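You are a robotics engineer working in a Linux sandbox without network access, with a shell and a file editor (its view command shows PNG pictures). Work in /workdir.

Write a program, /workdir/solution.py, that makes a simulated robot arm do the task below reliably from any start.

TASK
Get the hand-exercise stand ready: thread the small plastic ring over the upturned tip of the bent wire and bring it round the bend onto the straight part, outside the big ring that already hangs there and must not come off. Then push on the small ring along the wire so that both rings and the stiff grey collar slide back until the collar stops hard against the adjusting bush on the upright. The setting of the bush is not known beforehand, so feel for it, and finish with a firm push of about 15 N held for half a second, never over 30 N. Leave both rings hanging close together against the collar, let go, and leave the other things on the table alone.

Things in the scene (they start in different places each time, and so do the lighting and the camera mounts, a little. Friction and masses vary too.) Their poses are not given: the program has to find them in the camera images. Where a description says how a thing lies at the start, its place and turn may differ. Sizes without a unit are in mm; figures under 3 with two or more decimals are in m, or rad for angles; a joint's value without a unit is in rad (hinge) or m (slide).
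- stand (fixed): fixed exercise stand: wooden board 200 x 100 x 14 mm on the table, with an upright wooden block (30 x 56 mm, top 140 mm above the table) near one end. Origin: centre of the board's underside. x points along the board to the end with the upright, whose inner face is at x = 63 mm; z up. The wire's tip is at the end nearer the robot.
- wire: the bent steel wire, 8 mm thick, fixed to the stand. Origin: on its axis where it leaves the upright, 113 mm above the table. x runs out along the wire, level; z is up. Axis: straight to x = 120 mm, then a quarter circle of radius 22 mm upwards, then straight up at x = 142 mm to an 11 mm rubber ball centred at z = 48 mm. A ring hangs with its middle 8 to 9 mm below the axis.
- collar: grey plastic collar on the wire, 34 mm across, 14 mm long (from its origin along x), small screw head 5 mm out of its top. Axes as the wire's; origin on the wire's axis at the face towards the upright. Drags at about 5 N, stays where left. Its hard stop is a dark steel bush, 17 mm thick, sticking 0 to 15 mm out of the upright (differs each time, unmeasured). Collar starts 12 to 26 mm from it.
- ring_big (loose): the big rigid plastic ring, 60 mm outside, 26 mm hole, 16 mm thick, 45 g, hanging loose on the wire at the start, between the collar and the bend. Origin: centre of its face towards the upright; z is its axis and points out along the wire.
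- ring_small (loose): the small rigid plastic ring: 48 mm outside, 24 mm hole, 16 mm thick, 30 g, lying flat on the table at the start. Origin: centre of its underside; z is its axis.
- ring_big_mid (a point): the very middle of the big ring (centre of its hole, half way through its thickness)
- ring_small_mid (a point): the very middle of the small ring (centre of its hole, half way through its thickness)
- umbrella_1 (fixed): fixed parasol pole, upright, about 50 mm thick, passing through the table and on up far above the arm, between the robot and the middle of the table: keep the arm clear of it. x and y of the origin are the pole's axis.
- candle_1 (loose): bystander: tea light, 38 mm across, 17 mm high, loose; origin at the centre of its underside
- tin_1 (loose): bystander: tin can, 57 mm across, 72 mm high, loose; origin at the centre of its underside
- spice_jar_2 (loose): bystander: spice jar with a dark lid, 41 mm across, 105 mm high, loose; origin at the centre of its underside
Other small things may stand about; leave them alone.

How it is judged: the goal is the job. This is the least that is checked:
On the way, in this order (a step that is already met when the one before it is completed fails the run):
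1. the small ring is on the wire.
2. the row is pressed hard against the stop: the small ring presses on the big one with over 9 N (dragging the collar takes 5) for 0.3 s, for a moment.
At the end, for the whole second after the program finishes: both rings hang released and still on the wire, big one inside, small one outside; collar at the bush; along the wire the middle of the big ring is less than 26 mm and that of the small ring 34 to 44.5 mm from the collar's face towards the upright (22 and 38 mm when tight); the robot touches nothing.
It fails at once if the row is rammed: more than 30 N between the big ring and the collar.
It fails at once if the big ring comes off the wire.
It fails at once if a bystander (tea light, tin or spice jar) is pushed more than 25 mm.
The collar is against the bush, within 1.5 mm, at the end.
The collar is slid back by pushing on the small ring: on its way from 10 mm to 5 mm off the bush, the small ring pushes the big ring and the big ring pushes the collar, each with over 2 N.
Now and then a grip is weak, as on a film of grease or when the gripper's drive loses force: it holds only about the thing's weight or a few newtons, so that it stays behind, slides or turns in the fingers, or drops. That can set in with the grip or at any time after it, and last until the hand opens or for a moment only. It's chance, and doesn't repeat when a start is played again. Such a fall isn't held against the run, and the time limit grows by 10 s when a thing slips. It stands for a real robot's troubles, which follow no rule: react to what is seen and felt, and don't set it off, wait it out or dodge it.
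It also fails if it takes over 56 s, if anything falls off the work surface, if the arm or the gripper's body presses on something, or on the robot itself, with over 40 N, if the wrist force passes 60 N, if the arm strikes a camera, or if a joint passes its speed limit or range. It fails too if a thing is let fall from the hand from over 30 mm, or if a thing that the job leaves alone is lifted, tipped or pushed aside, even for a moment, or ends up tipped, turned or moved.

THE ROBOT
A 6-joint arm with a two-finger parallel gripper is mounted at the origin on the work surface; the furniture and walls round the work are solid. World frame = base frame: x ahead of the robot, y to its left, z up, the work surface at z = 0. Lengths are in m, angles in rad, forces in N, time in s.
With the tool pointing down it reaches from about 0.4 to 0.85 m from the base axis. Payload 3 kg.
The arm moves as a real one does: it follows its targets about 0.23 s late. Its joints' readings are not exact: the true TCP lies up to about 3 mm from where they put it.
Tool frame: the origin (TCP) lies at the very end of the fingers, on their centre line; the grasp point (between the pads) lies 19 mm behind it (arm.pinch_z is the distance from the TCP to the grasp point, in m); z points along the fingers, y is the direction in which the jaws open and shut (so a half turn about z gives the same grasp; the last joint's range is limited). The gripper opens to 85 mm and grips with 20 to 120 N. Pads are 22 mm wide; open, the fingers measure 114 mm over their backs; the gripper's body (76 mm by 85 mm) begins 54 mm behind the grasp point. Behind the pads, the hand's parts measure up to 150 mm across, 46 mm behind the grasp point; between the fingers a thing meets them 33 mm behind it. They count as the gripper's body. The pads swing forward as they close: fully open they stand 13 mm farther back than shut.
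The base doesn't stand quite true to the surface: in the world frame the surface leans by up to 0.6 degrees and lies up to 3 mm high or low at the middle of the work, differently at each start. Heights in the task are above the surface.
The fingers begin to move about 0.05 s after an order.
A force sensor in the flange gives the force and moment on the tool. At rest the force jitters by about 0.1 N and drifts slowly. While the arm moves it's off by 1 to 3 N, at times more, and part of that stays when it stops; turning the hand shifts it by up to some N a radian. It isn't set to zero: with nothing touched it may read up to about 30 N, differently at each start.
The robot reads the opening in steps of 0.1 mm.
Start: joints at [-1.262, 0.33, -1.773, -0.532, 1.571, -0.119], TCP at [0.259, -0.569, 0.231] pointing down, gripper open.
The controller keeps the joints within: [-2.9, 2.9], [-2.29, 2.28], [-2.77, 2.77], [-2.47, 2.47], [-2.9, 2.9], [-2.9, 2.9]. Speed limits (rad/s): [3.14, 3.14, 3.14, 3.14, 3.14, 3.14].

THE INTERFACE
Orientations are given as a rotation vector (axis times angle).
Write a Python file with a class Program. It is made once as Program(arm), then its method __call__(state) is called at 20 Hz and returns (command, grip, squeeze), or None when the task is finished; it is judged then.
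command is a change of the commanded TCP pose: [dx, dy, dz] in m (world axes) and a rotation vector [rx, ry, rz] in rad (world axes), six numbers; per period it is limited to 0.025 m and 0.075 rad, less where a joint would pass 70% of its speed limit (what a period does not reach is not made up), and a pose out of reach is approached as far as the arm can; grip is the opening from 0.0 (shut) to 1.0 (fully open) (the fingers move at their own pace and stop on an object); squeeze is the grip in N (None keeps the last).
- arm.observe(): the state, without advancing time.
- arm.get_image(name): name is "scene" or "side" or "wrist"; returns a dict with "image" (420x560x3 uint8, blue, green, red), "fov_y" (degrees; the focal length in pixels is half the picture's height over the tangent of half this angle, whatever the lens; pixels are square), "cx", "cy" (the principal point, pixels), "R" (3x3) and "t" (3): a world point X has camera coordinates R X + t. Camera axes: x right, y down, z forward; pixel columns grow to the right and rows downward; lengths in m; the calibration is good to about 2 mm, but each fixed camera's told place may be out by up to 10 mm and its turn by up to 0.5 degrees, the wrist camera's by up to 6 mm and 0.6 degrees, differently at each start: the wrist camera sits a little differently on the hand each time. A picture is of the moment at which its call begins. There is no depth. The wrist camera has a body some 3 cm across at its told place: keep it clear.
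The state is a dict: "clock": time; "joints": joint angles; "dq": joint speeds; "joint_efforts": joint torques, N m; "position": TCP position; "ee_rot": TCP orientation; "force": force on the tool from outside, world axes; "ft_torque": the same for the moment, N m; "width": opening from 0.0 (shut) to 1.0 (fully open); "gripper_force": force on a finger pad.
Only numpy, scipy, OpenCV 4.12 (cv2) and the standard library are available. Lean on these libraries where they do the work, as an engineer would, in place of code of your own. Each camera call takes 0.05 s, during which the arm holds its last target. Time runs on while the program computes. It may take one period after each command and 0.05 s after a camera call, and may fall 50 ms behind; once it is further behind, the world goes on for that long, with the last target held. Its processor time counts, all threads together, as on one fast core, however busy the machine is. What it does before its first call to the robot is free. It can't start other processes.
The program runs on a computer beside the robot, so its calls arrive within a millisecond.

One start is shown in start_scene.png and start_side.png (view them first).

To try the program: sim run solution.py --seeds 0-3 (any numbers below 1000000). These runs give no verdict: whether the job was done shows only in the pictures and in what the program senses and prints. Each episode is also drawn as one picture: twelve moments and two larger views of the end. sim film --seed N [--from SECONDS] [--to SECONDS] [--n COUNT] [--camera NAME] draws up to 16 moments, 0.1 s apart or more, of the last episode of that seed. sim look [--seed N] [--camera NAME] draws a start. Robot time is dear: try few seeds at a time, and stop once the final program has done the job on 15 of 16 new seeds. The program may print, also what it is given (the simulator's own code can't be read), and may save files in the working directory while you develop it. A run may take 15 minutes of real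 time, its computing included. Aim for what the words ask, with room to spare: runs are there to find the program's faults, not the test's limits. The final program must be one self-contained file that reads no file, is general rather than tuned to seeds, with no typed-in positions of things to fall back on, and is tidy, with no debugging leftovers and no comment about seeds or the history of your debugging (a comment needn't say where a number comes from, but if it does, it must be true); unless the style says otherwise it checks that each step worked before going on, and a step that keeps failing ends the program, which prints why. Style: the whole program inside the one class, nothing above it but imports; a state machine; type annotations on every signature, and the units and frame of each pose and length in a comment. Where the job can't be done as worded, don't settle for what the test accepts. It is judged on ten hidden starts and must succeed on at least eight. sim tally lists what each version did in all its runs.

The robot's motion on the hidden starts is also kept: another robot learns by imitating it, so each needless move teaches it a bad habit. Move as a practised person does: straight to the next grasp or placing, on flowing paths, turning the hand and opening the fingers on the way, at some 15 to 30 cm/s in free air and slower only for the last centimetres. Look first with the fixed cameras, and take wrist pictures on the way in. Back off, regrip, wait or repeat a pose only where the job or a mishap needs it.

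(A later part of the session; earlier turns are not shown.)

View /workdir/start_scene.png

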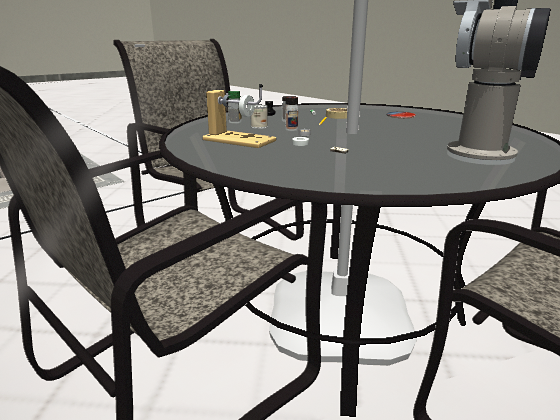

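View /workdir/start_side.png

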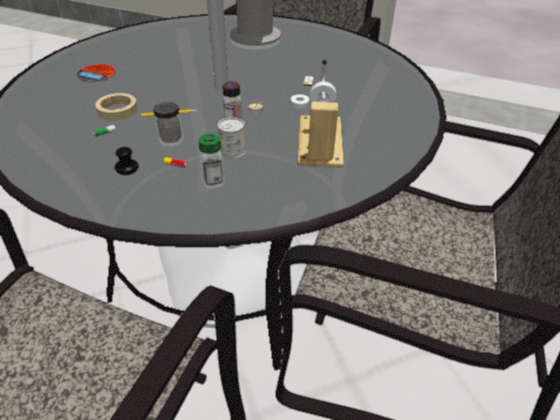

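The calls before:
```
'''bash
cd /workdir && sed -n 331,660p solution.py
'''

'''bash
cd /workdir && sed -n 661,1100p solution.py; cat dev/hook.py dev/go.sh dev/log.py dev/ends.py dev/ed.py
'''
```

```text
            yield from self._step_back(hanging + 0.022)
            return "slide"
        print("Done: the row was pressed against the bush, and both rings hang at the collar.")
        return None

    def _search(self) -> State:
        """Find the ring again: under the hand if it stayed behind, otherwise from the lookout."""
        self.opening = self.PICK_OPENING
        self.sightings = [sighting for sighting in self.sightings if sighting[0] != "ring"]
        near_table = self.now["position"][2] < 0.09
        self._halt()
        position, rotation = self.goal
        self._glide([self._inverse(np.r_[position[:2], max(position[2], 0.1 if near_table else 0.21)], rotation)], 0.2)
        while not self._arrived(0.005):
            yield
        if near_table:
            view = self._picture("wrist")
            spotted = self._spot_ring([view], self.ring, 0.04)
            if self._sight_ring(view, self.ring) or self._sight_ring(view, spotted):
                was = self.ring
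                self._adjust()
                if np.linalg.norm(self.ring - was) < 0.006 or self._choose_grasp():
                    return "grasp"
            self._glide([self._inverse(np.r_[position[:2], 0.21], rotation)], self.FAST)
        self.opening = self.FULL_OPENING
        last = None
        for _ in range(8):
            self.fixed_views = [dict(self._picture(view["name"]), centre=view["centre"]) for view in self.fixed_views]
            ring = self._spot_ring(self.fixed_views, self._from_wire(self.BALL), 0.35)
            if ring is not None and last is not None and np.linalg.norm(ring - last) < 0.01:
                self.ring = ring
                self._glide([self._lookout()], self.FAST)
                return "approach"
            last = ring
            for _ in range(4):
                yield
        return self._stop("the small ring is lost, or does not lie flat")

    def _step_back(self, x: float) -> Wait:
        """Go to where a push can start again, with the leading edge at x (wire frame, m)."""
        self._glide([self._inverse(*self._push_pose(x))], 0.06, in_free_air=False)
        while not self._arrived(0.002):
            yield

    def _ease_sideways(self) -> float:
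        """Give way to force across the wire, which would only add friction; return its size."""
        across = self._force() - self._push() * self._wire_axes()[:, 0]
        size = float(np.linalg.norm(across))
        self.give = np.clip(self.give + 0.00003 * max(size - 2.5, 0.0) * self._unit(across), -0.004, 0.004)
        return size

    # ------------------------------------------------------------------ readings

    def _measured(self) -> Pose:
        return self._forward(np.asarray(self.now["joints"]))

    def _width(self) -> float:
        return self.now["width"] * self.FULL_OPENING

    def _holding(self) -> bool:
        return abs(self._width() - 2 * self.RING_R) < 0.004

    def _force(self) -> Array:
        return self.now["force"] - self.zero_force

    def _push(self) -> float:
        """Force with which the hand pushes along the wire."""
        return float(self._force() @ self._wire_axes()[:, 0])

    def _edge_x(self, pose: Pose) -> float:
        """Where the fingers' leading edge is along the wire, wire frame, m."""
        return float(self._to_wire(pose[0] + self.PAD_HALF * pose[1][:, 0])[0])

    def _until_jaws_rest(self) -> Wait:
        """Wait until the fingers have closed to the ordered opening, or stopped on something."""
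        widths = [self._width()]
        while widths[-1] > self.opening + 0.005 and (len(widths) < 5 or widths[-2] - widths[-1] > 0.0003):
            yield
            widths.append(self._width())

    # ------------------------------------------------------------------ kinematics

    @staticmethod
    def _turn(axis: int, angle: Any) -> Array:
        """Rotation matrices about the x, y or z axis, for an angle or an array of angles."""
        matrix = np.zeros(np.shape(angle) + (3, 3))
        i, j = (axis + 1) % 3, (axis + 2) % 3
        matrix[..., axis, axis] = 1.0
        matrix[..., i, i] = matrix[..., j, j] = np.cos(angle)
        matrix[..., j, i] = np.sin(angle)
        matrix[..., i, j] = -np.sin(angle)
        return matrix

    def _links(self, q: Array) -> tuple[Array, Array, Array]:
        """Elbow, wrist joint and wrist centre in the arm's plane (out, left, up), m."""
        pitches = np.cumsum(q[..., 1:4] * [1, -1, 1], axis=-1)
        steps = np.stack([np.sin(pitches), 0 * pitches, np.cos(pitches)], -1)
        ends = np.cumsum(steps * [[self.UPPER_ARM], [self.FOREARM], [self.WRIST]], -2) + self.SHOULDER * self.UP
        return ends[..., 0, :], ends[..., 1, :], ends[..., 2, :] + [0, self.OFFSET, 0]

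    def _forward(self, q: Array) -> Pose:
        base = self._turn(2, q[..., 0])
        rotation = (base @ self._turn(1, q[..., 1] - q[..., 2] + q[..., 3])
                    @ self._turn(2, q[..., 4] - np.pi / 2) @ self.FLANGE @ self._turn(2, q[..., 5]))
        return np.matvec(base, self._links(q)[2]) + self.HAND * rotation[..., 2], rotation

    def _inverse(self, position: Array, rotation: Array) -> Array:
        """Joint angles, elbow up, for a pose or an array of poses."""
        centre = position - self.HAND * rotation[..., 2]
        out = np.sqrt(centre[..., 0] ** 2 + centre[..., 1] ** 2 - self.OFFSET ** 2)
        q1 = np.arctan2(centre[..., 1], centre[..., 0]) - np.arctan2(self.OFFSET, out)
        local = self._turn(2, -q1) @ rotation
        pitch, q5 = np.arctan2(-local[..., 2, 2], local[..., 0, 2]), np.arccos(-local[..., 1, 2])
        spin = (self._turn(1, pitch) @ self._turn(2, q5 - np.pi / 2) @ self.FLANGE).mT @ local
        x, z = out - self.WRIST * np.sin(pitch), centre[..., 2] - self.SHOULDER - self.WRIST * np.cos(pitch)
        a, b = self.UPPER_ARM, self.FOREARM
        bend = np.arccos(np.clip((x * x + z * z - a * a - b * b) / (2 * a * b), -1, 1))
        q2 = np.arctan2(x, z) - np.arctan2(b * np.sin(bend), a + b * np.cos(bend))
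        return np.stack([q1, q2, -bend, pitch - q2 - bend, q5, np.arctan2(spin[..., 1, 0], spin[..., 0, 0])], -1)

    def _in_arm_plane(self, bearing: float, reach: float, height: float, outward: float) -> Array:
        """Joint angles with the TCP at a reach and height (m) and the fingers tipped outward."""
        base = self._turn(2, bearing)
        return self._inverse(base @ [reach, self.OFFSET, height], base @ self._turn(1, -outward) * [1, -1, -1])

    def _spheres(self, q: Array) -> tuple[Array, Array]:
        """Centres (world, m) and radii of the spheres that cover the hand and the wrist link."""
        position, rotation = self._forward(q)
        hand = position[..., None, :] + self.HAND_SPHERES[:, :3] @ rotation.mT
        _, joint, centre = self._links(q)
        joint = joint + [0, self.OFFSET, 0]
        link = joint[..., None, :] + np.linspace(0, 1, 8)[:, None] * (centre - joint)[..., None, :]
        return (np.concatenate([hand, link @ self._turn(2, q[..., 0]).mT], -2),
                np.r_[self.HAND_SPHERES[:, 3], np.full(8, 0.038)])

    def _pole_gap(self, q: Array) -> Array:
        """Least distance between the arm and the pole, m."""
        centres, radii = self._spheres(q)
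        gap = (np.linalg.norm(centres[..., :2] - self.pole, axis=-1) - radii).min(-1)
        pole = self._turn(2, -q[..., 0])[..., :2, :2] @ self.pole
        elbow, joint, _ = self._links(q)
        # The joint housings are drums across the arm's plane: radius and both ends, m.
        for drum, radius, right, left in ((elbow, 0.06, -0.06, 0.15), (joint, 0.048, -0.08, 0.13)):
            along = np.maximum(np.abs(pole[..., 0] - drum[..., 0]) - radius, 0)
            gap = np.minimum(gap, np.hypot(along, pole[..., 1] - np.clip(pole[..., 1], right, left)))
        along = pole[..., 0] - np.clip(pole[..., 0], 0, joint[..., 0])
        return np.minimum(gap, np.hypot(along, pole[..., 1]) - 0.04) - self.POLE_R

    def _skirt_pole(self, q: Array) -> Array:
        """Bend a path (joint angles) away from the pole, where it runs high enough to be free to."""
        position, rotation = self._forward(q)
        gap = self._pole_gap(q)
        wanted = np.interp(np.linspace(0, 1, len(q)), [0, 0.3, 0.7, 1], np.minimum([gap[0], 1, 1, gap[-1]], 0.024))
        free = np.clip((position[:, 2:] - 0.1) / 0.02, 0, 1) * tukey(len(q), 0.25)[:, None]
        for _ in range(4):
            short = np.maximum(wanted - gap, 0)[:, None] * free
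            if short.max() < 0.002:
                break
            slope = np.stack([self._pole_gap(self._inverse(position + 0.002 * step, rotation)) - gap
                              for step in np.eye(2, 3)] + [0 * gap], -1)
            position = position + free * gaussian_filter1d(1.8 * short * self._unit(slope), 12, axis=0)
            q = self._inverse(position, rotation)
            gap = self._pole_gap(q)
        return q

    # ------------------------------------------------------------------ motion

    def _glide(self, waypoints: list, speeds: Any, in_free_air: bool = True) -> None:
        """Start a smooth move that rounds off the waypoints (joint angles) and ends at the last.

        It takes over the present velocity. Speeds are TCP limits at the waypoints, m/s. A move
        in free air may be bent to keep off the pole.
        """
        points = [self._inverse(*self.goal)]
        if self._time_left() > 0:
            points.append(self._path_at(self.path_time + 0.15))
        moving = len(points) > 1
        speeds = np.broadcast_to(speeds, len(waypoints))
        speeds = np.r_[[speeds[0]] * len(points), speeds]
        points = np.array(points + list(waypoints))
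        degree = min(2, len(points) - 1)
        knots = np.r_[[0] * degree, np.linspace(0, 1, len(points) - degree + 1), [1] * degree]
        samples = BSpline(knots, np.c_[points, speeds], degree)(np.linspace(0, 1, 200))
        q, limit = samples[:, :6], samples[1:, 6]
        if in_free_air:
            q = self._skirt_pole(q)
        position, rotation = self._forward(q)
        shift = np.linalg.norm(np.diff(position, axis=0), axis=1)
        turn = np.linalg.norm(np.diff(rotation, axis=0), axis=(1, 2)) / np.sqrt(2)
        length = np.hypot(shift, 0.12 * turn) + 1e-9
        least_time = np.max([shift / limit, turn / np.minimum(0.95, 14 * limit),
                             np.abs(np.diff(q, axis=0)).max(1) / 1.3], axis=0) + 1e-9
        start = np.interp(self.path_time, self.path[0], self.path[2]) if moving else 0.0
        square = np.r_[start, (length / least_time)[1:], 0.0] ** 2
        gain = 2 * self.ACCELERATION * np.r_[0, np.cumsum(length)]
        square = np.minimum.accumulate(square - gain) + gain
        square = np.minimum.accumulate((square + gain)[::-1])[::-1] - gain
        speed = np.sqrt(np.maximum(square, 1e-10))
        self.path = (np.r_[0, np.cumsum(2 * length / (speed[1:] + speed[:-1]))], q, speed)
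        self.path_time = 0.0

    def _halt(self) -> None:
        """Drop the move under way, and any shift that yielded to contact."""
        self.path, self.goal, self.give = None, self.sent, np.zeros(3)

    @staticmethod
    def _between(start: Array, end: Array, share: float) -> Array:
        """The rotation a share of the way from one to another."""
        return Rotation.from_rotvec(share * Rotation.from_matrix(end @ start.T).as_rotvec()).as_matrix() @ start

    def _path_at(self, time: float) -> Array:
        return np.array([np.interp(time, self.path[0], joint) for joint in self.path[1].T])

    def _time_left(self) -> float:
        return -np.inf if self.path is None else self.path[0][-1] - self.path_time

    def _arrived(self, tolerance: float) -> bool:
        """Whether the move is over and the lagging arm has come within the tolerance (m)."""
        miss = np.linalg.norm(self.now["position"] - self.sent[0])
        return self._time_left() <= 0 and (miss < tolerance or self._time_left() < -0.6)

    def _command(self) -> Array:
        """Advance along the path, making up some of the time that pictures took."""
        if self.path is not None:
            self.path_time += np.clip(self.now["clock"] - self.last_clock, self.PERIOD, 1.5 * self.PERIOD)
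            self.goal = self._forward(self._path_at(self.path_time))
        self.last_clock = self.now["clock"]
        shift = self.goal[0] + self.give - self.sent[0]
        turn = Rotation.from_matrix(self.goal[1] @ self.sent[1].T).as_rotvec()
        # Keep within what the controller takes in one period, since it drops the rest.
        joint_step = np.abs(self._inverse(self.sent[0] + shift, self.goal[1]) - self._inverse(*self.sent)).max()
        scale = 1 / max(1.0, np.linalg.norm(shift) / 0.024, np.linalg.norm(turn) / 0.074, joint_step / 0.1)
        self.sent = (self.sent[0] + scale * shift, Rotation.from_rotvec(scale * turn).as_matrix() @ self.sent[1])
        return scale * np.r_[shift, turn]

    # ------------------------------------------------------------------ poses and planning

    def _wire_axes(self) -> Array:
        return self._turn(2, self.stand[3])

    def _from_wire(self, points: Array, stand: Optional[Array] = None) -> Array:
        stand = self.stand if stand is None else stand
        return points @ self._turn(2, stand[3]).T + stand[:3]

    def _to_wire(self, points: Array) -> Array:
        return (points - self.stand[:3]) @ self._wire_axes()

    def _at_wire(self, pitch: Any, roll: Any) -> Array:
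        """The tool's rotation with the jaws across the wire and the camera towards the upright."""
        return self._wire_axes() @ self._turn(0, roll) @ self._turn(1, pitch) * [-1, 1, -1]

    def _gate(self) -> list:
        """Joint angles that lead the hand between the robot's base and the pole."""
        bearing = np.arctan2(self.pole[1], self.pole[0])
        reach = np.linalg.norm(self.pole) - 0.185   # of the folded arm, along its plane, m
        return [self._in_arm_plane(bearing - 0.85, reach + 0.06, 0.30, 0.15),
                self._in_arm_plane(bearing - 0.45, reach, 0.32, 0.28),
                self._in_arm_plane(bearing + 0.1, reach + 0.01, 0.33, 0.35)]

    def _lookout(self) -> Array:
        """Joint angles, well clear of the pole, from which the wrist camera sees the ring and the tip."""
        aim = 0.7 * self.ring + 0.3 * self._from_wire(self.BALL)   # world, m
        bearing = np.arctan2(aim[1], aim[0]) - self.OFFSET / np.linalg.norm(aim[:2])
        options = np.array([self._in_arm_plane(bearing + turn, np.linalg.norm(aim[:2]) - 0.06, 0.25, 0.4)
                            for turn in np.arange(0, 0.6, 0.03)])
        return options[np.argmax(np.minimum(self._pole_gap(options), 0.035))]

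    def _pick_poses(self, heading: Any, lean: Any, height: float) -> Pose:
        """Poses a height (m) above the grasp, in which the pads' lowest corners clear the table."""
        heading, lean = np.broadcast_arrays(heading, lean)
        rotation = self._turn(2, heading) @ self._turn(1, lean) * [1, -1, -1]
        rise = 0.0035 + self.PAD_HALF * np.abs(np.sin(lean)) - self.RING_HALF + height
        pad_end = np.matvec(self._turn(2, heading), np.stack([-0.01 * np.sin(lean), 0 * lean, rise], -1))
        return self.ring + pad_end + self._pad_setback(2 * self.RING_R) * rotation[..., 2], rotation

    def _pick_pose(self, height: float) -> Pose:
        return self._pick_poses(self.plan["heading"], self.plan["lean"], height)

    @staticmethod
    def _pad_setback(width: float) -> float:
        """How far the pads' ends stand behind the TCP at an opening, m: they swing on a link."""
        return 0.0572 - np.sqrt(0.0575 ** 2 - (width / 2 - 0.0055) ** 2)

    def _ring_pose(self, middle: Array, tilt: float) -> Pose:
        """The pose that puts the held ring's middle at a point (wire frame, m), tilted from flat."""
        rotation = self._at_wire(tilt - self.held[2], self.plan["roll"])
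        return self._from_wire(middle) - rotation @ [self.held[0], 0, self.held[1]], rotation

    def _on_bend(self, angle: Any) -> Array:
        """The point of the wire's axis an angle round the bend from its top, wire frame, m."""
        return np.stack([self.BEND_X + self.BEND_R * np.cos(angle), 0 * angle,
                         self.BEND_R * (1 - np.sin(angle))], -1)

    def _thread_path(self) -> tuple[list, list]:
        """Waypoints and speeds from above the ball, down the tip and round the bend."""
        entry, last = self.plan["entry"], self.plan["bend_pitch"] + self.held[2]
        axis = self._turn(0, self.plan["roll"]) @ self._turn(1, entry) @ self.UP
        mouth = self.RING_HALF * axis * [1, 1, 0]   # centres the hole's lower rim on the ball, m
        stops = [(self.BALL + mouth + [0, 0, 0.03], entry, 0.08), (self.BALL + mouth + [0, 0, 0.02], entry, 0.04),
                 (self.BALL + mouth + [0, 0, 0.01], entry, 0.03), (self.BALL, entry, 0.035),
                 (self.BALL - [0, 0, 0.014], entry, 0.05)]
        stops += [(self._on_bend(share * np.clip(last + 0.42, 0.42, np.pi / 2)), entry + share * (last - entry), 0.04)
                  for share in np.linspace(0, 1, 7)]
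        return [self._inverse(*self._ring_pose(*stop[:2])) for stop in stops], [stop[2] for stop in stops]

    def _release_path(self) -> list:
        """Waypoints from the bend to where the push begins."""
        plan = self.plan
        if plan["push_roll"] < self.ASTRIDE_ROLL:
            return [self._inverse(*self._push_pose(self.PUSH_START + 0.01 * (self.visits["release"] > 1)))]
        # Back off the tip first, so that it is out from between the fingers before they shut.
        way = [self._push_poses(0.158, plan["bend_pitch"], min(plan["roll"], self.ASTRIDE_ROLL)),
               self._push_poses(0.157, plan["bend_pitch"], 0.85 * plan["push_roll"])]
        return ([self._inverse(position + 0.012 * self.UP, rotation) for position, rotation in way]
                + [self._inverse(*self._push_pose(0.153))])

    def _push_poses(self, x: float, pitch: Any, roll: Any) -> Pose:
        """Poses for pushing, with the fingers' leading edge at x (wire frame, m).

        Rolled a little, the fingers stand astride the wire and share their gap between it and
        the ball; they rise slightly so as not to press the rings down on the wire. Rolled far,
        they are shut: they pass the tip on the side away from the pole, then move in over the
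        wire so as to push the ring squarely.
        """
        roll = np.asarray(roll)
        astride = np.stack([x + 0 * roll, 0.022 * np.sin(roll), -0.004 + 0.05 * max(0.1 - x, 0.0) + 0 * roll], -1)
        shut = self._turn(0, roll) @ [x, np.interp(x, [0.092, 0.112], [-0.002, -0.014]), 0.011]
        edge = np.where(roll[..., None] > self.ASTRIDE_ROLL, shut, astride)
        rotation = self._at_wire(pitch, roll)
        return self._from_wire(edge) - self.PAD_HALF * rotation[..., 0], rotation
```

```text

    def _push_pose(self, x: float) -> Pose:
        return self._push_poses(x, self.plan["push_pitch"], self.plan["push_roll"])

    @staticmethod
    def _crowding(gap: Array, wanted: float) -> Array:
        """Cost of a gap (m) that is less than the wanted one."""
        return (np.maximum(wanted - gap, 0) / 0.008) ** 2

    def _strain(self, pose: Pose) -> Array:
        """Cost of poses that are near the pole or near the end of a joint's range."""
        q = self._inverse(*pose)
        return self._crowding(self._pole_gap(q), 0.024) + 1e3 * (np.abs(q) > self.JOINT_RANGE - 0.08).any(-1)

    def _clutter_gap(self, q: Array) -> Array:
        """Least distance (m) from the hand to the stand and the other things, on a way down."""
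        corner, cell, layers = self.clutter
        centres, radii = self._spheres(q)
        bottoms = centres[..., 2] - radii
        index = np.clip(np.rint((centres[..., :2] - corner) / cell).astype(int), 0, len(layers[0][1]) - 1)
        gaps = [np.maximum(distance[index[..., 0], index[..., 1]] - radii, bottoms - top) for top, distance in layers]
        local = self._to_wire(centres)
        # The stand's tall parts as rounded walls: from x, to x, half width and top, wire frame, m.
        for start, end, half, top in ((0.142, 0.142, 0.006, 0.054), (-0.015, 0.1, 0.031, 0.027)):
            distance = np.hypot(local[..., 0] - np.clip(local[..., 0], start, end), local[..., 1]) - half
            gaps.append(np.maximum(distance - radii, local[..., 2] - radii - top))
        return np.min(gaps, axis=(0, -1))

    def _choose_grasp(self) -> bool:
        """Choose the hand's heading and lean at the ring: clear of everything, and otherwise plain."""
        leans = np.radians([-20, -10, 0, 10, 20, 30, 40])
        headings = np.arctan2(self.ring[1], self.ring[0]) + np.radians(np.arange(-130, 131, 10))
        low, high = (self._pick_poses(headings, leans[:, None], height) for height in (0.0, 0.13))
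        q = self._inverse(*low)
        cost = (self._strain(low) + self._strain(high) + 2 * self._crowding(self._clutter_gap(q), 0.016)
                + (leans[:, None] / 0.4) ** 2 + (q[..., 5] / 0.8) ** 2)
        if not self._choose_at_wire(leans, cost.min(1)):
            return False
        self.plan["heading"] = float(headings[cost[leans == self.plan["lean"]].argmin()])
        return True

    def _choose_at_wire(self, leans: Array, lean_costs: Array) -> bool:
        """Choose one of the leans, and the hand's angles at the wire that go best with it."""
        options = np.ix_(leans, *map(np.radians, (
            [0, 6, 12, 17], [0, 7, 14, 20], [8, 15, 22, 29, 36], [4, 10, 16], [0, 7, 13, 32, 39, 46, 53, 60])))
        lean, roll, entry, bend, push, push_roll = options
        cost = (lean_costs.reshape(lean.shape) + (entry ** 2 + roll ** 2) / 0.25 ** 2
                + ((bend + lean - 1.1) / 0.4) ** 2 + ((bend - push) / 0.4) ** 2 + ((push_roll - roll) / 0.3) ** 2
                + self._strain((self._from_wire(self.BALL + [0, 0, 0.025]), self._at_wire(entry - lean, roll)))
                + sum(self._strain((self._from_wire(self._on_bend(1.2 * share)) - 0.006 * self.UP,
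                                    self._at_wire((1 - share) * (entry - lean) + share * bend, roll)))
                      for share in (0.0, 0.35, 0.7, 1.0))
                + (push_roll > self.ASTRIDE_ROLL) * (
                    1e3 * (push > 0.1) + sum(self._strain(self._push_poses(0.155, bend, share * push_roll))
                                             for share in (0.45, 0.65, 0.85)))
                + sum(self._strain(self._push_poses(x, push, push_roll)) for x in (self.PUSH_START, 0.09, self.STOP_NEAR)))
        best = np.unravel_index(cost.argmin(), cost.shape)
        names = ("lean", "roll", "entry", "bend_pitch", "push_pitch", "push_roll")
        self.plan.update({name: float(values.flat[i]) for name, values, i in zip(names, options, best)})
        self.cost = cost.min()
        return cost.min() < 80

    # ------------------------------------------------------------------ pictures

    def _picture(self, name: str) -> dict:
        """A picture with its told camera pose ("R", "t": world to camera frame) and focal length."""
        view = dict(self.arm.get_image(name), name=name)
        view["focal"] = view["image"].shape[0] / 2 / np.tan(np.radians(view["fov_y"]) / 2)
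        view["centre"] = np.array([view["cx"], view["cy"]])
        if name == "wrist" and not self.sightings:
            position, rotation = self._measured()
            self.mount = (view["R"] @ rotation, view["R"] @ position + view["t"])
        return view

    def _camera(self, view: dict) -> tuple[Array, Array]:
        """The map from the view's frame to the camera frame, with the wrist mount corrected."""
        if view["name"] != "wrist":
            return view["R"], view["t"]
        turn = Rotation.from_rotvec(self.mount_error[3:]).as_matrix()
        return turn @ view["R"], turn @ view["t"] + self.mount_error[:3]

    def _on_hand(self, view: dict) -> dict:
        """The same wrist view, for points given in the tool frame."""
        return dict(view, R=self.mount[0], t=self.mount[1])

    def _eye(self, view: dict) -> Array:
        rotation, shift = self._camera(view)
        return -rotation.T @ shift

    def _project(self, view: dict, points: Array) -> Array:
        rotation, shift = self._camera(view)
        local = points @ rotation.T + shift
        return local[..., :2] / np.maximum(local[..., 2:], 1e-3) * view["focal"] + view["centre"]

    @staticmethod
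    def _sample(image: Array, pixels: Array, outside: float = 0.0) -> Array:
        return cv2.remap(image, pixels.astype(np.float32), None, cv2.INTER_LINEAR, borderValue=(outside,) * 4)

    @staticmethod
    def _unit(vectors: Array) -> Array:
        return vectors / (np.linalg.norm(vectors, axis=-1, keepdims=True) + 1e-12)

    def _contrast(self, image: Array, pixels: Array, across: Array) -> Array:
        """Colour step over an edge at the pixels, between a pixel offset either way."""
        return self._sample(image, pixels + across) - self._sample(image, pixels - across)

    def _find_pole(self, views: list, around: Array, half: float) -> bool:
        """Find the pole's axis within half a side (m) of a place (world x and y, m).

        Each view is boiled down to two profiles over the bearing from its camera: how clear an
        upright edge is there, and how uneven the picture is up that line. The pole is an even
        bar between two edges in all of them.
        """
        span = np.arange(-half, half, 0.002)
        x, y = np.meshgrid(around[0] + span, around[1] + span, indexing="ij")
        score = np.zeros(x.shape)
        for view in views:
            eye = self._eye(view)
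            ahead = complex(*(around - eye[:2]))
            step = max(0.5 / view["focal"], 0.0005 / abs(ahead))
            bearings = np.arange(-1.0, 1.0, step)
            feet = complex(*eye[:2]) + ahead * np.exp(1j * bearings)
            points = np.c_[feet.real, feet.imag, 0 * bearings][:, None] + np.outer(np.linspace(0.03, 0.26, 30), self.UP)
            image = view["image"][:280] if view["name"] == "wrist" else view["image"]   # without the fingers
            strip = self._sample(cv2.GaussianBlur(image.astype(np.float32), (0, 0), 0.8), self._project(view, points), np.nan)
            across = np.clip(np.roll(strip, 3, 0) - np.roll(strip, -3, 0), -12, 12)
            count = np.maximum(np.isfinite(across[..., 0]).sum(1), 12)
            edge = np.abs(np.nansum(across, 1)).mean(-1) / count
            flaw = np.nansum(np.minimum(np.abs(np.diff(strip, axis=1)).mean(-1), 12), 1) / count
            sight = (x - eye[0] + 1j * (y - eye[1])) / ahead
            bearing, width = np.angle(sight), np.arcsin(np.minimum(self.POLE_SEEN_R / np.abs(sight * ahead), 1))
            left, right = (np.interp(bearing + side * width, bearings, edge) for side in (-1, 1))
            uneven = np.maximum(*(np.interp(bearing + side * width, bearings, flaw) for side in (-0.5, 0.5)))
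            score += (np.sqrt(left) + np.sqrt(right)) ** 2 / 4 - 1.3 * uneven
        self.dbg = (x, y, score)
        if score.max() < 1.0 * len(views):
            return False
        self.pole = np.array([x.flat[score.argmax()], y.flat[score.argmax()]])
        return True

    def _find_stand(self) -> bool:
        """Fit the outline of the board and upright to the wooden patch in both fixed views."""
        bearings = np.linspace(0, 2 * np.pi, 24, endpoint=False)
        directions = np.array([np.cos(bearings), np.sin(bearings)])
        extents, across, through = [], [], []
        for view in self.fixed_views:
            colours = cv2.cvtColor(cv2.GaussianBlur(view["image"], (3, 3), 0), cv2.COLOR_BGR2HSV)
            wood = cv2.inRange(colours, (8, 75, 55), (26, 220, 255))
            for operation in (cv2.MORPH_OPEN, cv2.MORPH_CLOSE):
                wood = cv2.morphologyEx(wood, operation, np.ones((3, 3), np.uint8))
            patch = max(cv2.findContours(wood, cv2.RETR_EXTERNAL, cv2.CHAIN_APPROX_NONE)[0],
                        key=cv2.contourArea, default=None)
            if patch is None or cv2.contourArea(patch) < 200:
                return False
            extents.append((patch[:, 0] @ directions).max(0) + 0.3)
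            ray = self._unit(view["R"].T @ np.r_[patch[:, 0].mean(0) - view["centre"], view["focal"]])
            across.append(np.eye(3) - np.outer(ray, ray))
            through.append(across[-1] @ self._eye(view))
        middle = np.linalg.solve(sum(across), sum(through))   # of the wood, world, m
        corners = np.vstack([self.BOARD, self.UPRIGHT])

        def misfit(x: np.ndarray) -> np.ndarray:
            """x is the stand's place, then each picture's shift in pixels."""
            miss = np.concatenate([
                ((self._project(view, self._from_wire(corners, x[:4])) + shift) @ directions).max(0) - extent
                for view, shift, extent in zip(self.fixed_views, x[4:].reshape(2, 2), extents)])
            return np.r_[0.5 * np.sign(miss) * np.sqrt(np.log1p(miss ** 2)), x[4:] / 2.5,
                         (x[2] - self.WIRE_HEIGHT) / 0.003]

        start = np.r_[middle[:2] * 1.05, self.WIRE_HEIGHT, np.arctan2(-middle[1], -middle[0]), np.zeros(4)]
        fit = least_squares(misfit, start, x_scale=[0.003] * 3 + [0.03] + [1] * 4, max_nfev=20, ftol=1e-3)
        self.stand = self.first_stand = fit.x[:4]
        for view, shift in zip(self.fixed_views, fit.x[4:].reshape(2, 2)):
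            view["centre"] = view["centre"] + shift
        return fit.cost < 20

    def _spot_ring(self, views: list, around: Array, radius: float) -> Optional[Array]:
        """The middle of the likeliest white ring on the table within a radius of a place (world, m)."""
        cell = 0.003
        span = np.arange(-radius - 0.04, radius + 0.04, cell)
        plane = np.stack(np.meshgrid(around[0] + span, around[1] + span, 2 * self.RING_HALF, indexing="ij"), -1)[:, :, 0]
        distance = cell * np.hypot(*np.mgrid[-12:13, -12:13])
        zones = (distance < 0.009, (distance > 0.014) & (distance < 0.022), (distance > 0.028) & (distance < 0.036))
        pattern = sum(weight * zone / zone.sum() for weight, zone in zip((-0.4, 1.0, -0.6), zones))
        scores = []
        for view in views:
            white = cv2.min(view["image"][..., 0], view["image"][..., 2])
            flat = self._sample(white, self._project(view, plane), float(np.median(white[::8, ::8])))
            scores.append(np.maximum(cv2.filter2D(flat.astype(np.float32), -1, pattern), 0))
        score = scores[0] + sum(0.7 * cv2.dilate(other, np.ones((9, 9))) for other in scores[1:])
        score[np.hypot(span, span[:, None]) > radius] = 0
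        best = np.unravel_index(score.argmax(), score.shape)
        return plane[best] - self.RING_HALF * self.UP if score[best] > 25 * len(views) else None

    def _ring_evidence(self, view: dict, image: Array, middles: Array, axes: Array, reach: float) -> Array:
        """How well the rims of rings with these middles (m) and axes lie on edges in the image."""
        eye = self._eye(view)
        axes = axes * np.sign(np.vecdot(eye - middles, axes))[:, None]
        first = self._unit(np.cross(axes, [0.3, 0.9, 0.3]))
        angles = np.linspace(0, 2 * np.pi, 28, endpoint=False)[:, None]
        radial = np.cos(angles) * first[:, None] + np.sin(angles) * np.cross(axes, first)[:, None]
        face = (middles + self.RING_HALF * axes)[:, None]
        rim = face + self.FACETS * self.RING_R * radial
        wall_shows = np.vecdot(eye - rim, radial)[..., None] > 0
        outline = rim - wall_shows * 2 * self.RING_HALF * axes[:, None]
        pixels = self._project(view, np.concatenate([rim, outline, face + self.HOLE_R * radial], 1))
        tangent = self._unit(np.roll(pixels[:, :28], 1, 1) - np.roll(pixels[:, :28], -1, 1))
        step = self._contrast(image, pixels, np.tile(reach * tangent[..., ::-1] * [1, -1], (1, 3, 1)))
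        return np.sqrt(np.abs(step) @ np.full(3, 1 / 3, np.float32)).mean(1)

    def _fit_ring(self, view: dict, place: Any, start: Array, steps: Array, counts: tuple) -> tuple[Array, float]:
        """Search three numbers, coarse to fine; place turns them into a ring's middle and axis."""
        best = start
        for blur in (2.0, 1.2, 0.8, 0.8):
            image = cv2.GaussianBlur(view["image"].astype(np.float32), (0, 0), blur)
            options = best + steps * np.array(list(itertools.product(*(range(-n, n + 1) for n in counts))))
            evidence = self._ring_evidence(view, image, *place(options), blur)
            best, steps, counts = options[evidence.argmax()], steps / 2.5, (2, 2, 2)
        return best, float(evidence.max())

    def _measure_held(self, view: dict) -> None:
        """Measure where the ring sits between the pads; look further if it seems to have slipped."""
        def place(x: np.ndarray) -> tuple[np.ndarray, np.ndarray]:
            zero = np.zeros(len(x))
            return np.c_[x[:, 0], zero, x[:, 1]], np.c_[np.sin(x[:, 2]), zero, np.cos(x[:, 2])]

        view, steps = self._on_hand(view), np.array([0.001, 0.0015, 0.06])
        held, evidence = self._fit_ring(view, place, self.held, steps, (2, 2, 1))
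        far, far_evidence = self._fit_ring(view, place, self.held + [0, 0.003, 0], 1.6 * steps, (5, 3, 5))
        self.held = far if far_evidence > 1.08 * evidence else held

    def _find_hanging(self, view: dict, start: float, end: float) -> Optional[float]:
        """The small ring's middle, if it hangs on the wire between two places (wire frame x, m)."""
        # Wood is blacked out, so that shadows on the board make no edges.
        image = cv2.GaussianBlur(view["image"] * (self._wood(view) < 0.14)[..., None].astype(np.float32), (0, 0), 1.2)
        radius, axis = self.FACETS * self.RING_R, np.array([0.0, 0.0, -0.008])   # as it hangs, m
        eye = self._to_wire(self._eye(view)) - axis
< truncated lines 238-270 >
...reach: int, least: float) -> tuple[Array, Array]:
        """The steepest fall in a one-channel image along each normal, and whether it is clear."""
        offsets = np.arange(-reach, reach + 0.1, 0.25)
        lines = pixels[:, None] + offsets[:, None] * normals[:, None]
        fall = -gaussian_filter1d(self._sample(image, lines), 4.0, axis=1, order=1) * 4
        inside = ((lines > 0) & (lines < np.array(image.shape[::-1]) - 1)).all((1, 2))
        return pixels + offsets[fall.argmax(1)][:, None] * normals, inside & (fall.max(1) > least)

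    def _sight_fingers(self, view: dict) -> None:
        """The pads' dark faces against the table show where the camera really sits on the hand."""
        view, width = self._on_hand(view), self._width()
        dark = -np.log(cv2.GaussianBlur(cv2.cvtColor(view["image"], cv2.COLOR_BGR2GRAY), (3, 3), 0) + np.float32(40))
        # Points on a pad's end and on its far edge (x, z from the end's middle, m), and the way out.
        marks = [(x, 0.0, 0.0, 1.0) for x in np.linspace(-0.005, 0.007, 5)]
        marks += [(-self.PAD_HALF, z, -1.0, 0.0) for z in np.linspace(-0.022, -0.008, 5)]
        points = np.array([[x, side * width / 2, z - self._pad_setback(width)] for side in (-1, 1) for x, z, _, _ in marks])
        out = np.array([[x, 0, z] for _, _, x, z in marks] * 2)
        pixels = self._project(view, points)
        normals = self._unit(self._project(view, points + 0.001 * np.cross(out, [0, 1, 0])) - pixels)[:, ::-1] * [1, -1]
        normals *= np.sign(np.vecdot(normals, self._project(view, points + 0.001 * out) - pixels))[:, None]
        found, clear = self._seek_edges(dark, pixels, normals, 8 if self.sightings else 26, 0.08)
        self._sight(view, "hand", points[clear], found[clear], normals[clear], 1.0)

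    def _sight_stand(self, view: dict) -> None:
        """Measure the board's outline and the ball."""
        points = np.array([[x, y, -0.099] for y in (-0.05, 0.05) for x in np.linspace(0.0, 0.15, 11)]
                          + [[0.163, y, -0.099] for y in np.linspace(-0.04, 0.04, 6)])
        out = np.repeat([[0, -1, 0], [0, 1, 0], [1, 0, 0]], [11, 11, 6], axis=0)
        # The outline is a side's lower edge where that side shows, and its upper edge elsewhere.
        side_shows = np.vecdot(self._to_wire(self._eye(view)) - points, out) > 0
        points[:, 2] -= np.where(side_shows, 0.014 - self.EDGE, self.EDGE)
        points -= self.INSET * out
        pixels = self._project(view, self._from_wire(points))
        along = self._project(view, self._from_wire(points + 0.001 * np.cross(out, self.UP))) - pixels
        normals = self._unit(along)[:, ::-1] * [1, -1]
        normals *= np.sign(np.vecdot(normals, self._project(view, self._from_wire(points + 0.001 * out)) - pixels))[:, None]
        known = any(sighting[0] == "stand" and len(sighting[3]) > 8 for sighting in self.sightings)
        found, clear = self._seek_edges(self._wood(view), pixels, normals, 9 if known else 22, 0.035)
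        self._sight(view, "stand", points[clear], found[clear], normals[clear], 2.0)
        ball = self._find_ball(view)
        if ball is not None:
            self._sight(view, "ball", np.tile(self.BALL, (2, 1)), np.tile(ball, (2, 1)), np.eye(2), 0.5)

    def _find_ball(self, view: dict) -> Optional[Array]:
        """The pixel at the middle of the black ball, if all of it shows near where it is expected."""
        ball = self._from_wire(self.BALL)
        radius = view["focal"] * self.BALL_R / (self._camera(view)[0][2] @ (ball - self._eye(view)))
        expected, half = self._project(view, ball), int(3.5 * radius) + 4
        if not 3 < radius < 30 or (np.abs(expected - view["centre"]) > view["centre"] - radius - 8).any():
            return None
        patch = cv2.getRectSubPix(view["image"], (2 * half + 1, 2 * half + 1), tuple(expected))
        bright = cv2.GaussianBlur(patch.max(2), (3, 3), 0)
        table = np.median(view["image"][::8, ::8])
        masks = (cv2.morphologyEx((bright < level * table).astype(np.uint8), cv2.MORPH_OPEN, np.ones((3, 3), np.uint8))
                 for level in (0.6, 0.5, 0.42))
        for outline in itertools.chain.from_iterable(
                cv2.findContours(mask, cv2.RETR_EXTERNAL, cv2.CHAIN_APPROX_NONE)[0] for mask in masks):
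            if len(outline) > 12:
                middle, sizes, _ = cv2.fitEllipse(outline)
                full = cv2.contourArea(outline) > 0.9 * np.pi / 4 * sizes[0] * sizes[1]
                if full and 0.75 < sizes[0] / (2 * radius) and sizes[1] / (2 * radius) < 1.25:
                    return expected + np.array(middle) - half
        return None

    def _sight_ring(self, view: dict, guess: Optional[Array]) -> bool:
        """Measure the lying ring, if it shows within a few mm of a guess at its middle (world, m)."""
        if guess is None:
            return False
        sight = self._eye(view) - guess
        moves = np.array([[1, 0, 0], [0, 1, 0], sight / sight[2]])

        def place(x: np.ndarray) -> tuple[np.ndarray, np.ndarray]:
            return guess + x @ moves, np.tile(self.UP, (len(x), 1))

        shift, evidence = self._fit_ring(view, place, np.zeros(3), np.array([0.0012, 0.0012, 0.008]), (3, 3, 1))
        if evidence < 3.0:
            return False
        if not any(sighting[0] == "ring" for sighting in self.sightings):
            self.ring = guess
        points = self.RING_R * np.array([[1, 0, 0], [0, 1, 0], [-1, 0, 0], [0, -1, 0]])
        pixels = self._project(view, guess + shift @ moves + points)
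        self._sight(view, "ring", points, pixels, self._unit(pixels - pixels.mean(0)), 0.6)
        return True

    def _adjust(self) -> None:
        """Fit the camera's mount, the stand and the ring to all wrist measurements together."""
        counts = [len(sighting[3]) for sighting in self.sightings]
        body, rotation, shift = (np.repeat([s[i] for s in self.sightings], counts, axis=0) for i in range(3))
        points, normals, seen = (np.concatenate([s[i] for s in self.sightings]) for i in range(3, 6))
        on_stand, on_ring = np.isin(body, ("stand", "ball"))[:, None], (body == "ring")[:, None]
        prior = np.r_[np.zeros(6), self.first_stand, self.ring]
        spread = np.array([0.004] * 3 + [0.006] * 3 + [0.015, 0.015, 0.004, 0.05] + [0.03] * 3)
        ring_rise = self.RING_HALF - self.WIRE_HEIGHT   # of its middle over the wire's origin, m

        def misfit(x: np.ndarray) -> np.ndarray:
            placed = np.where(on_stand, self._from_wire(points, x[6:10]), points + on_ring * x[10:])
            local = (np.matvec(rotation, placed) + shift) @ Rotation.from_rotvec(x[3:6]).as_matrix().T + x[:3]
            miss = np.vecdot(local[:, :2] / local[:, 2:], normals) - seen
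            return np.r_[np.sign(miss) * 2 * np.sqrt(np.log1p((miss / 2) ** 2)), (x - prior) / spread,
                         (x[12] - x[8] - ring_rise) / 0.002]

        fit = least_squares(misfit, np.r_[self.mount_error, self.stand, self.ring], x_scale=spread, max_nfev=12, ftol=1e-3)
        self.mount_error, self.stand, self.ring = fit.x[:6], fit.x[6:10], fit.x[10:]

    def _map_clutter(self, views: list) -> tuple[Array, float, list]:
        """Distances (m) to low and to tall things round the ring, on a grid of world x and y.

        A place counts as taken unless some view sees bare table through it. Returns the grid's
        corner, its cell size, and for each class the height it is given and its distances.
        """
        cell, half = 0.003, 0.18
        span = np.arange(-half, half, cell)
        plane = self.ring + np.stack(np.meshgrid(span, span, -self.RING_HALF, indexing="ij"), -1)[:, :, 0]
        taken = np.ones((2, len(span), len(span)), bool)
        for view in views:
            image = cv2.GaussianBlur(view["image"], (3, 3), 0)
            pixels = self._project(view, plane)
            shows = ((pixels > 0) & (pixels < np.array(image.shape[1::-1]) - 1)).all(-1)
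            table = np.median(self._sample(image, pixels)[shows][::7], axis=0)
            plain = cv2.inRange(image, table * 0.8, table * 1.22)
            things = cv2.morphologyEx(~plain | cv2.Canny(image, 40, 70), cv2.MORPH_CLOSE, np.ones((5, 5), np.uint8))
            things = cv2.dilate(things, np.ones((3, 3) if view["name"] == "wrist" else (5, 5), np.uint8))
            for layer, height in enumerate((0.008, 0.06)):
                taken[layer] &= self._sample(things, self._project(view, plane + height * self.UP), 255) > 127
        taken &= np.hypot(span, span[:, None]) > self.RING_R + 0.012
        # The board is wide enough to pass for tall from every side, but it is known to be flat.
        local = self._to_wire(plane)[..., :2]
        taken[1] &= ((local < self.BOARD[0, :2] - 0.015) | (local > self.BOARD[-1, :2] + 0.015)).any(-1)
        layers = []
        for cells, top in zip(taken, (0.022, 0.11)):
            solid = cv2.morphologyEx(binary_fill_holes(cells).astype(np.uint8), cv2.MORPH_OPEN, np.ones((3, 3), np.uint8))
            layers.append((top, cell * np.minimum(cv2.distanceTransform(1 - solid, cv2.DIST_L2, 5), len(span))))
        return plane[0, 0, :2], cell, layers

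import pickle, time
Base = Program
class Program(Base):
    def __init__(self, arm):
        super().__init__(arm); self.L=[]; self.V=[]; self.M=[]; self.tag=None; np.set_printoptions(precision=4,suppress=True,linewidth=170)
    def snapshot(self):
        return {k:getattr(self,k) for k in ('stand','first_stand','ring','pole','mount','mount_error','held','plan')}
    def __call__(self, s):
        t=time.process_time(); r=super().__call__(s)
        self.L.append(dict(s,name=self.state_name,sent=self.sent,cpu=time.process_time()-t,zero=self.zero_force.copy(),give=self.give.copy(),gap=float(self._pole_gap(s['joints'])),opening=self.opening,fx=self._edge_x(self._measured()),cg=float(self._clutter_gap(s['joints'])) if self.clutter and self.state_name in('grasp','carry') else 1,push=self._push()))
        if r is None or len(self.L)%10==0: self.save()
        if r is None:
            F=lambda n:[l for l in self.L if l['name']==n]
            print('\n thread F %.1f'%max([np.linalg.norm(l['force']-l['zero']) for l in F('thread')[8:]]+[0]),'slide F %.1f'%max([l['push'] for l in F('slide')[2:]]+[0]),'press',np.round([l['push'] for l in F('press')[-20::2]],1),'Fz %.1f'%np.mean([(l['force']-l['zero'])[2] for l in F('press')[-5:]]+[0]),'x %.4f'%min([l['fx'] for l in F('press')]+[1]),'after %.1f'%self._push(),end=' ')
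        if r is None: print('tag',self.tag,'pole gap %.3f'%min(l['gap'] for l in self.L[5:]),'cpu max %.3f'%max(l['cpu'] for l in self.L))
        return r
    def save(self): pickle.dump(dict(L=self.L,M=self.M,end=self.snapshot()),open('/workdir/data/r_%s.pkl'%self.tag,'wb'))
    def _enter(self,n):
        print('%.2f %s'%(self.now['clock'],n),end=' | '); super()._enter(n)
    def _picture(self,n):
        v=super()._picture(n)
        if self.tag is None: self.tag='%06d'%(int(abs(v['t'][0])*1e7)%1000000)
        pickle.dump((v,self.now,self.state_name,self.snapshot()),open('/workdir/data/v_%s_%02d.pkl'%(self.tag,len(self.V)),'wb'));self.V.append(0)
        return v
    def _choose_grasp(self):
        r=super()._choose_grasp(); self.M.append(self.clutter)
        print('\n plan',[(k[:6],round(np.degrees(v))) for k,v in self.plan.items()],'cost %.1f'%self.cost,'cgap %.3f'%self._clutter_gap(self._inverse(*self._pick_pose(0))) if r else '','ring',self.ring,'pole',self.pole); return r
    def _find_hanging(self,*a):
        r=super()._find_hanging(*a); print('hang',np.array(self.dbg).ravel().round(3),end=' '); return r
    def _measure_held(self,v):
        h=self.held; self.verbose=1; super()._measure_held(v); self.verbose=0; print('exp',h,end=' ')
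    def _find_pole(self,*a):
        r=super()._find_pole(*a); x,y,s=self.dbg;o=np.hypot(x-self.pole[0],y-self.pole[1])>.02; print('P',self.pole.round(3),'%.0f/%.0f'%(s.max(),s[o].max() if o.any() else 0),end=' '); return r
    def _fit_ring(self,*a):
        r=super()._fit_ring(*a); print(r[0] if getattr(self,'verbose',0) else '','e%.1f'%r[1],end=' '); return r
#!/bin/bash
cd /workdir; cat solution.py dev/hook.py $2 > dev/_dev.py; sim run dev/_dev.py --seeds $1
from off import *
def trace(tag,t0,t1,step=1):
    D=load(f'/workdir/data/r_{tag}.pkl');P=Program(None);P.__dict__.update(D['end'])
    for l in D['L'][::step]:
        if t0<=l['clock']<=t1: print('%.2f %-8s'%(l['clock'],l['name']),(P._to_wire(l['position'])*1e3).round(1),((l['sent'][0]-l['position'])@P._wire_axes()*1e3).round(1),'F',((l['force']-l['zero'])@P._wire_axes()).round(1),'w %.1f g %.0f fx %.2f'%(l['width']*85,l['gripper_force'],l['fx']*1e3),(l['give']*1e3).round(1))
def views(tag,out='a'):
    I=[]
    fs=sorted(glob.glob(f'/workdir/data/v_{tag}_*'));end=load(f'/workdir/data/r_{tag}.pkl')['end']
    for i,f in enumerate(fs):
        v,s,name,sn=load(f)
        if v['name']!='wrist': continue
        P=Program(None);P.__dict__.update(load(fs[i+1])[3] if i+1<len(fs) else end);im=v['image'].copy()
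        a=np.linspace(0,6.28,24,endpoint=False)[:,None];pts=[P._project(v,P._from_wire(np.vstack([P.BOARD,P.BALL,P.UPRIGHT])))]
        if name in('approach','grasp','search'): pts.append(P._project(v,P.ring+[0,0,.008]+.0237*np.c_[np.cos(a),np.sin(a),0*a]))
        if name in('carry','thread'):
            x,z,l=P.held;n=np.array([np.sin(l),0,np.cos(l)]);u=np.array([np.cos(l),0,-np.sin(l)])
            pts.append(P._project(P._on_hand(v),[x,0,z]-.008*n+.0237*(np.cos(a)*u+np.sin(a)*[0,1,0])))
        for p in np.vstack(pts):
            if np.abs(p).max()<2000: cv2.circle(im,tuple(p.round().astype(int)),1,(0,0,255),-1)
        cv2.putText(im,'%s %.2f'%(name,s['clock']),(5,15),0,.5,(0,255,255));I.append(im)
    n=3 if len(I)<=12 else 4
    I+=[I[0]*0]*(-len(I)%n);cv2.imwrite(f'/workdir/pics/{out}.png',np.vstack([np.hstack(I[i:i+n]) for i in range(0,len(I),n)]))
if __name__=='__main__':
    if len(sys.argv)==2: views(sys.argv[1])
    else: trace(sys.argv[1],*map(float,sys.argv[2:4]),int(sys.argv[4]) if len(sys.argv)>4 else 1)
from off import *
import os
I=[]
for f in sorted(glob.glob('/workdir/data/r_*'),key=os.path.getmtime)[-int(sys.argv[1]):]:
    tag=f[-10:-4];v=load(sorted(glob.glob(f'/workdir/data/v_{tag}_*'))[-1])[0];im=v['image'][:330,90:470].copy();cv2.putText(im,tag,(5,15),0,.5,(0,255,255));I.append(im)
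    L=load(f)['L'];k=min(L[20:],key=lambda l:l['gap']);c=min(L,key=lambda l:l['cg']);print(tag,'gap %.3f at %.2f %s'%(k['gap'],k['clock'],k['name']),'clutter %.3f at %.2f %s'%(c['cg'],c['clock'],c['name']))
I+=[I[0]*0]*(-len(I)%4);cv2.imwrite('/workdir/pics/b.png',np.vstack([np.hstack(I[i:i+4]) for i in range(0,len(I),4)]))
def sub(a,b,f='/workdir/solution.py'):
    s=open(f).read();assert s.count(a)==1,(s.count(a),a);open(f,'w').write(s.replace(a,b))
def block(a,b,new,f='/workdir/solution.py'):
    s=open(f).read();i=s.index(a);j=s.index(b,i+1);open(f,'w').write(s[:i]+new+s[j:])
```

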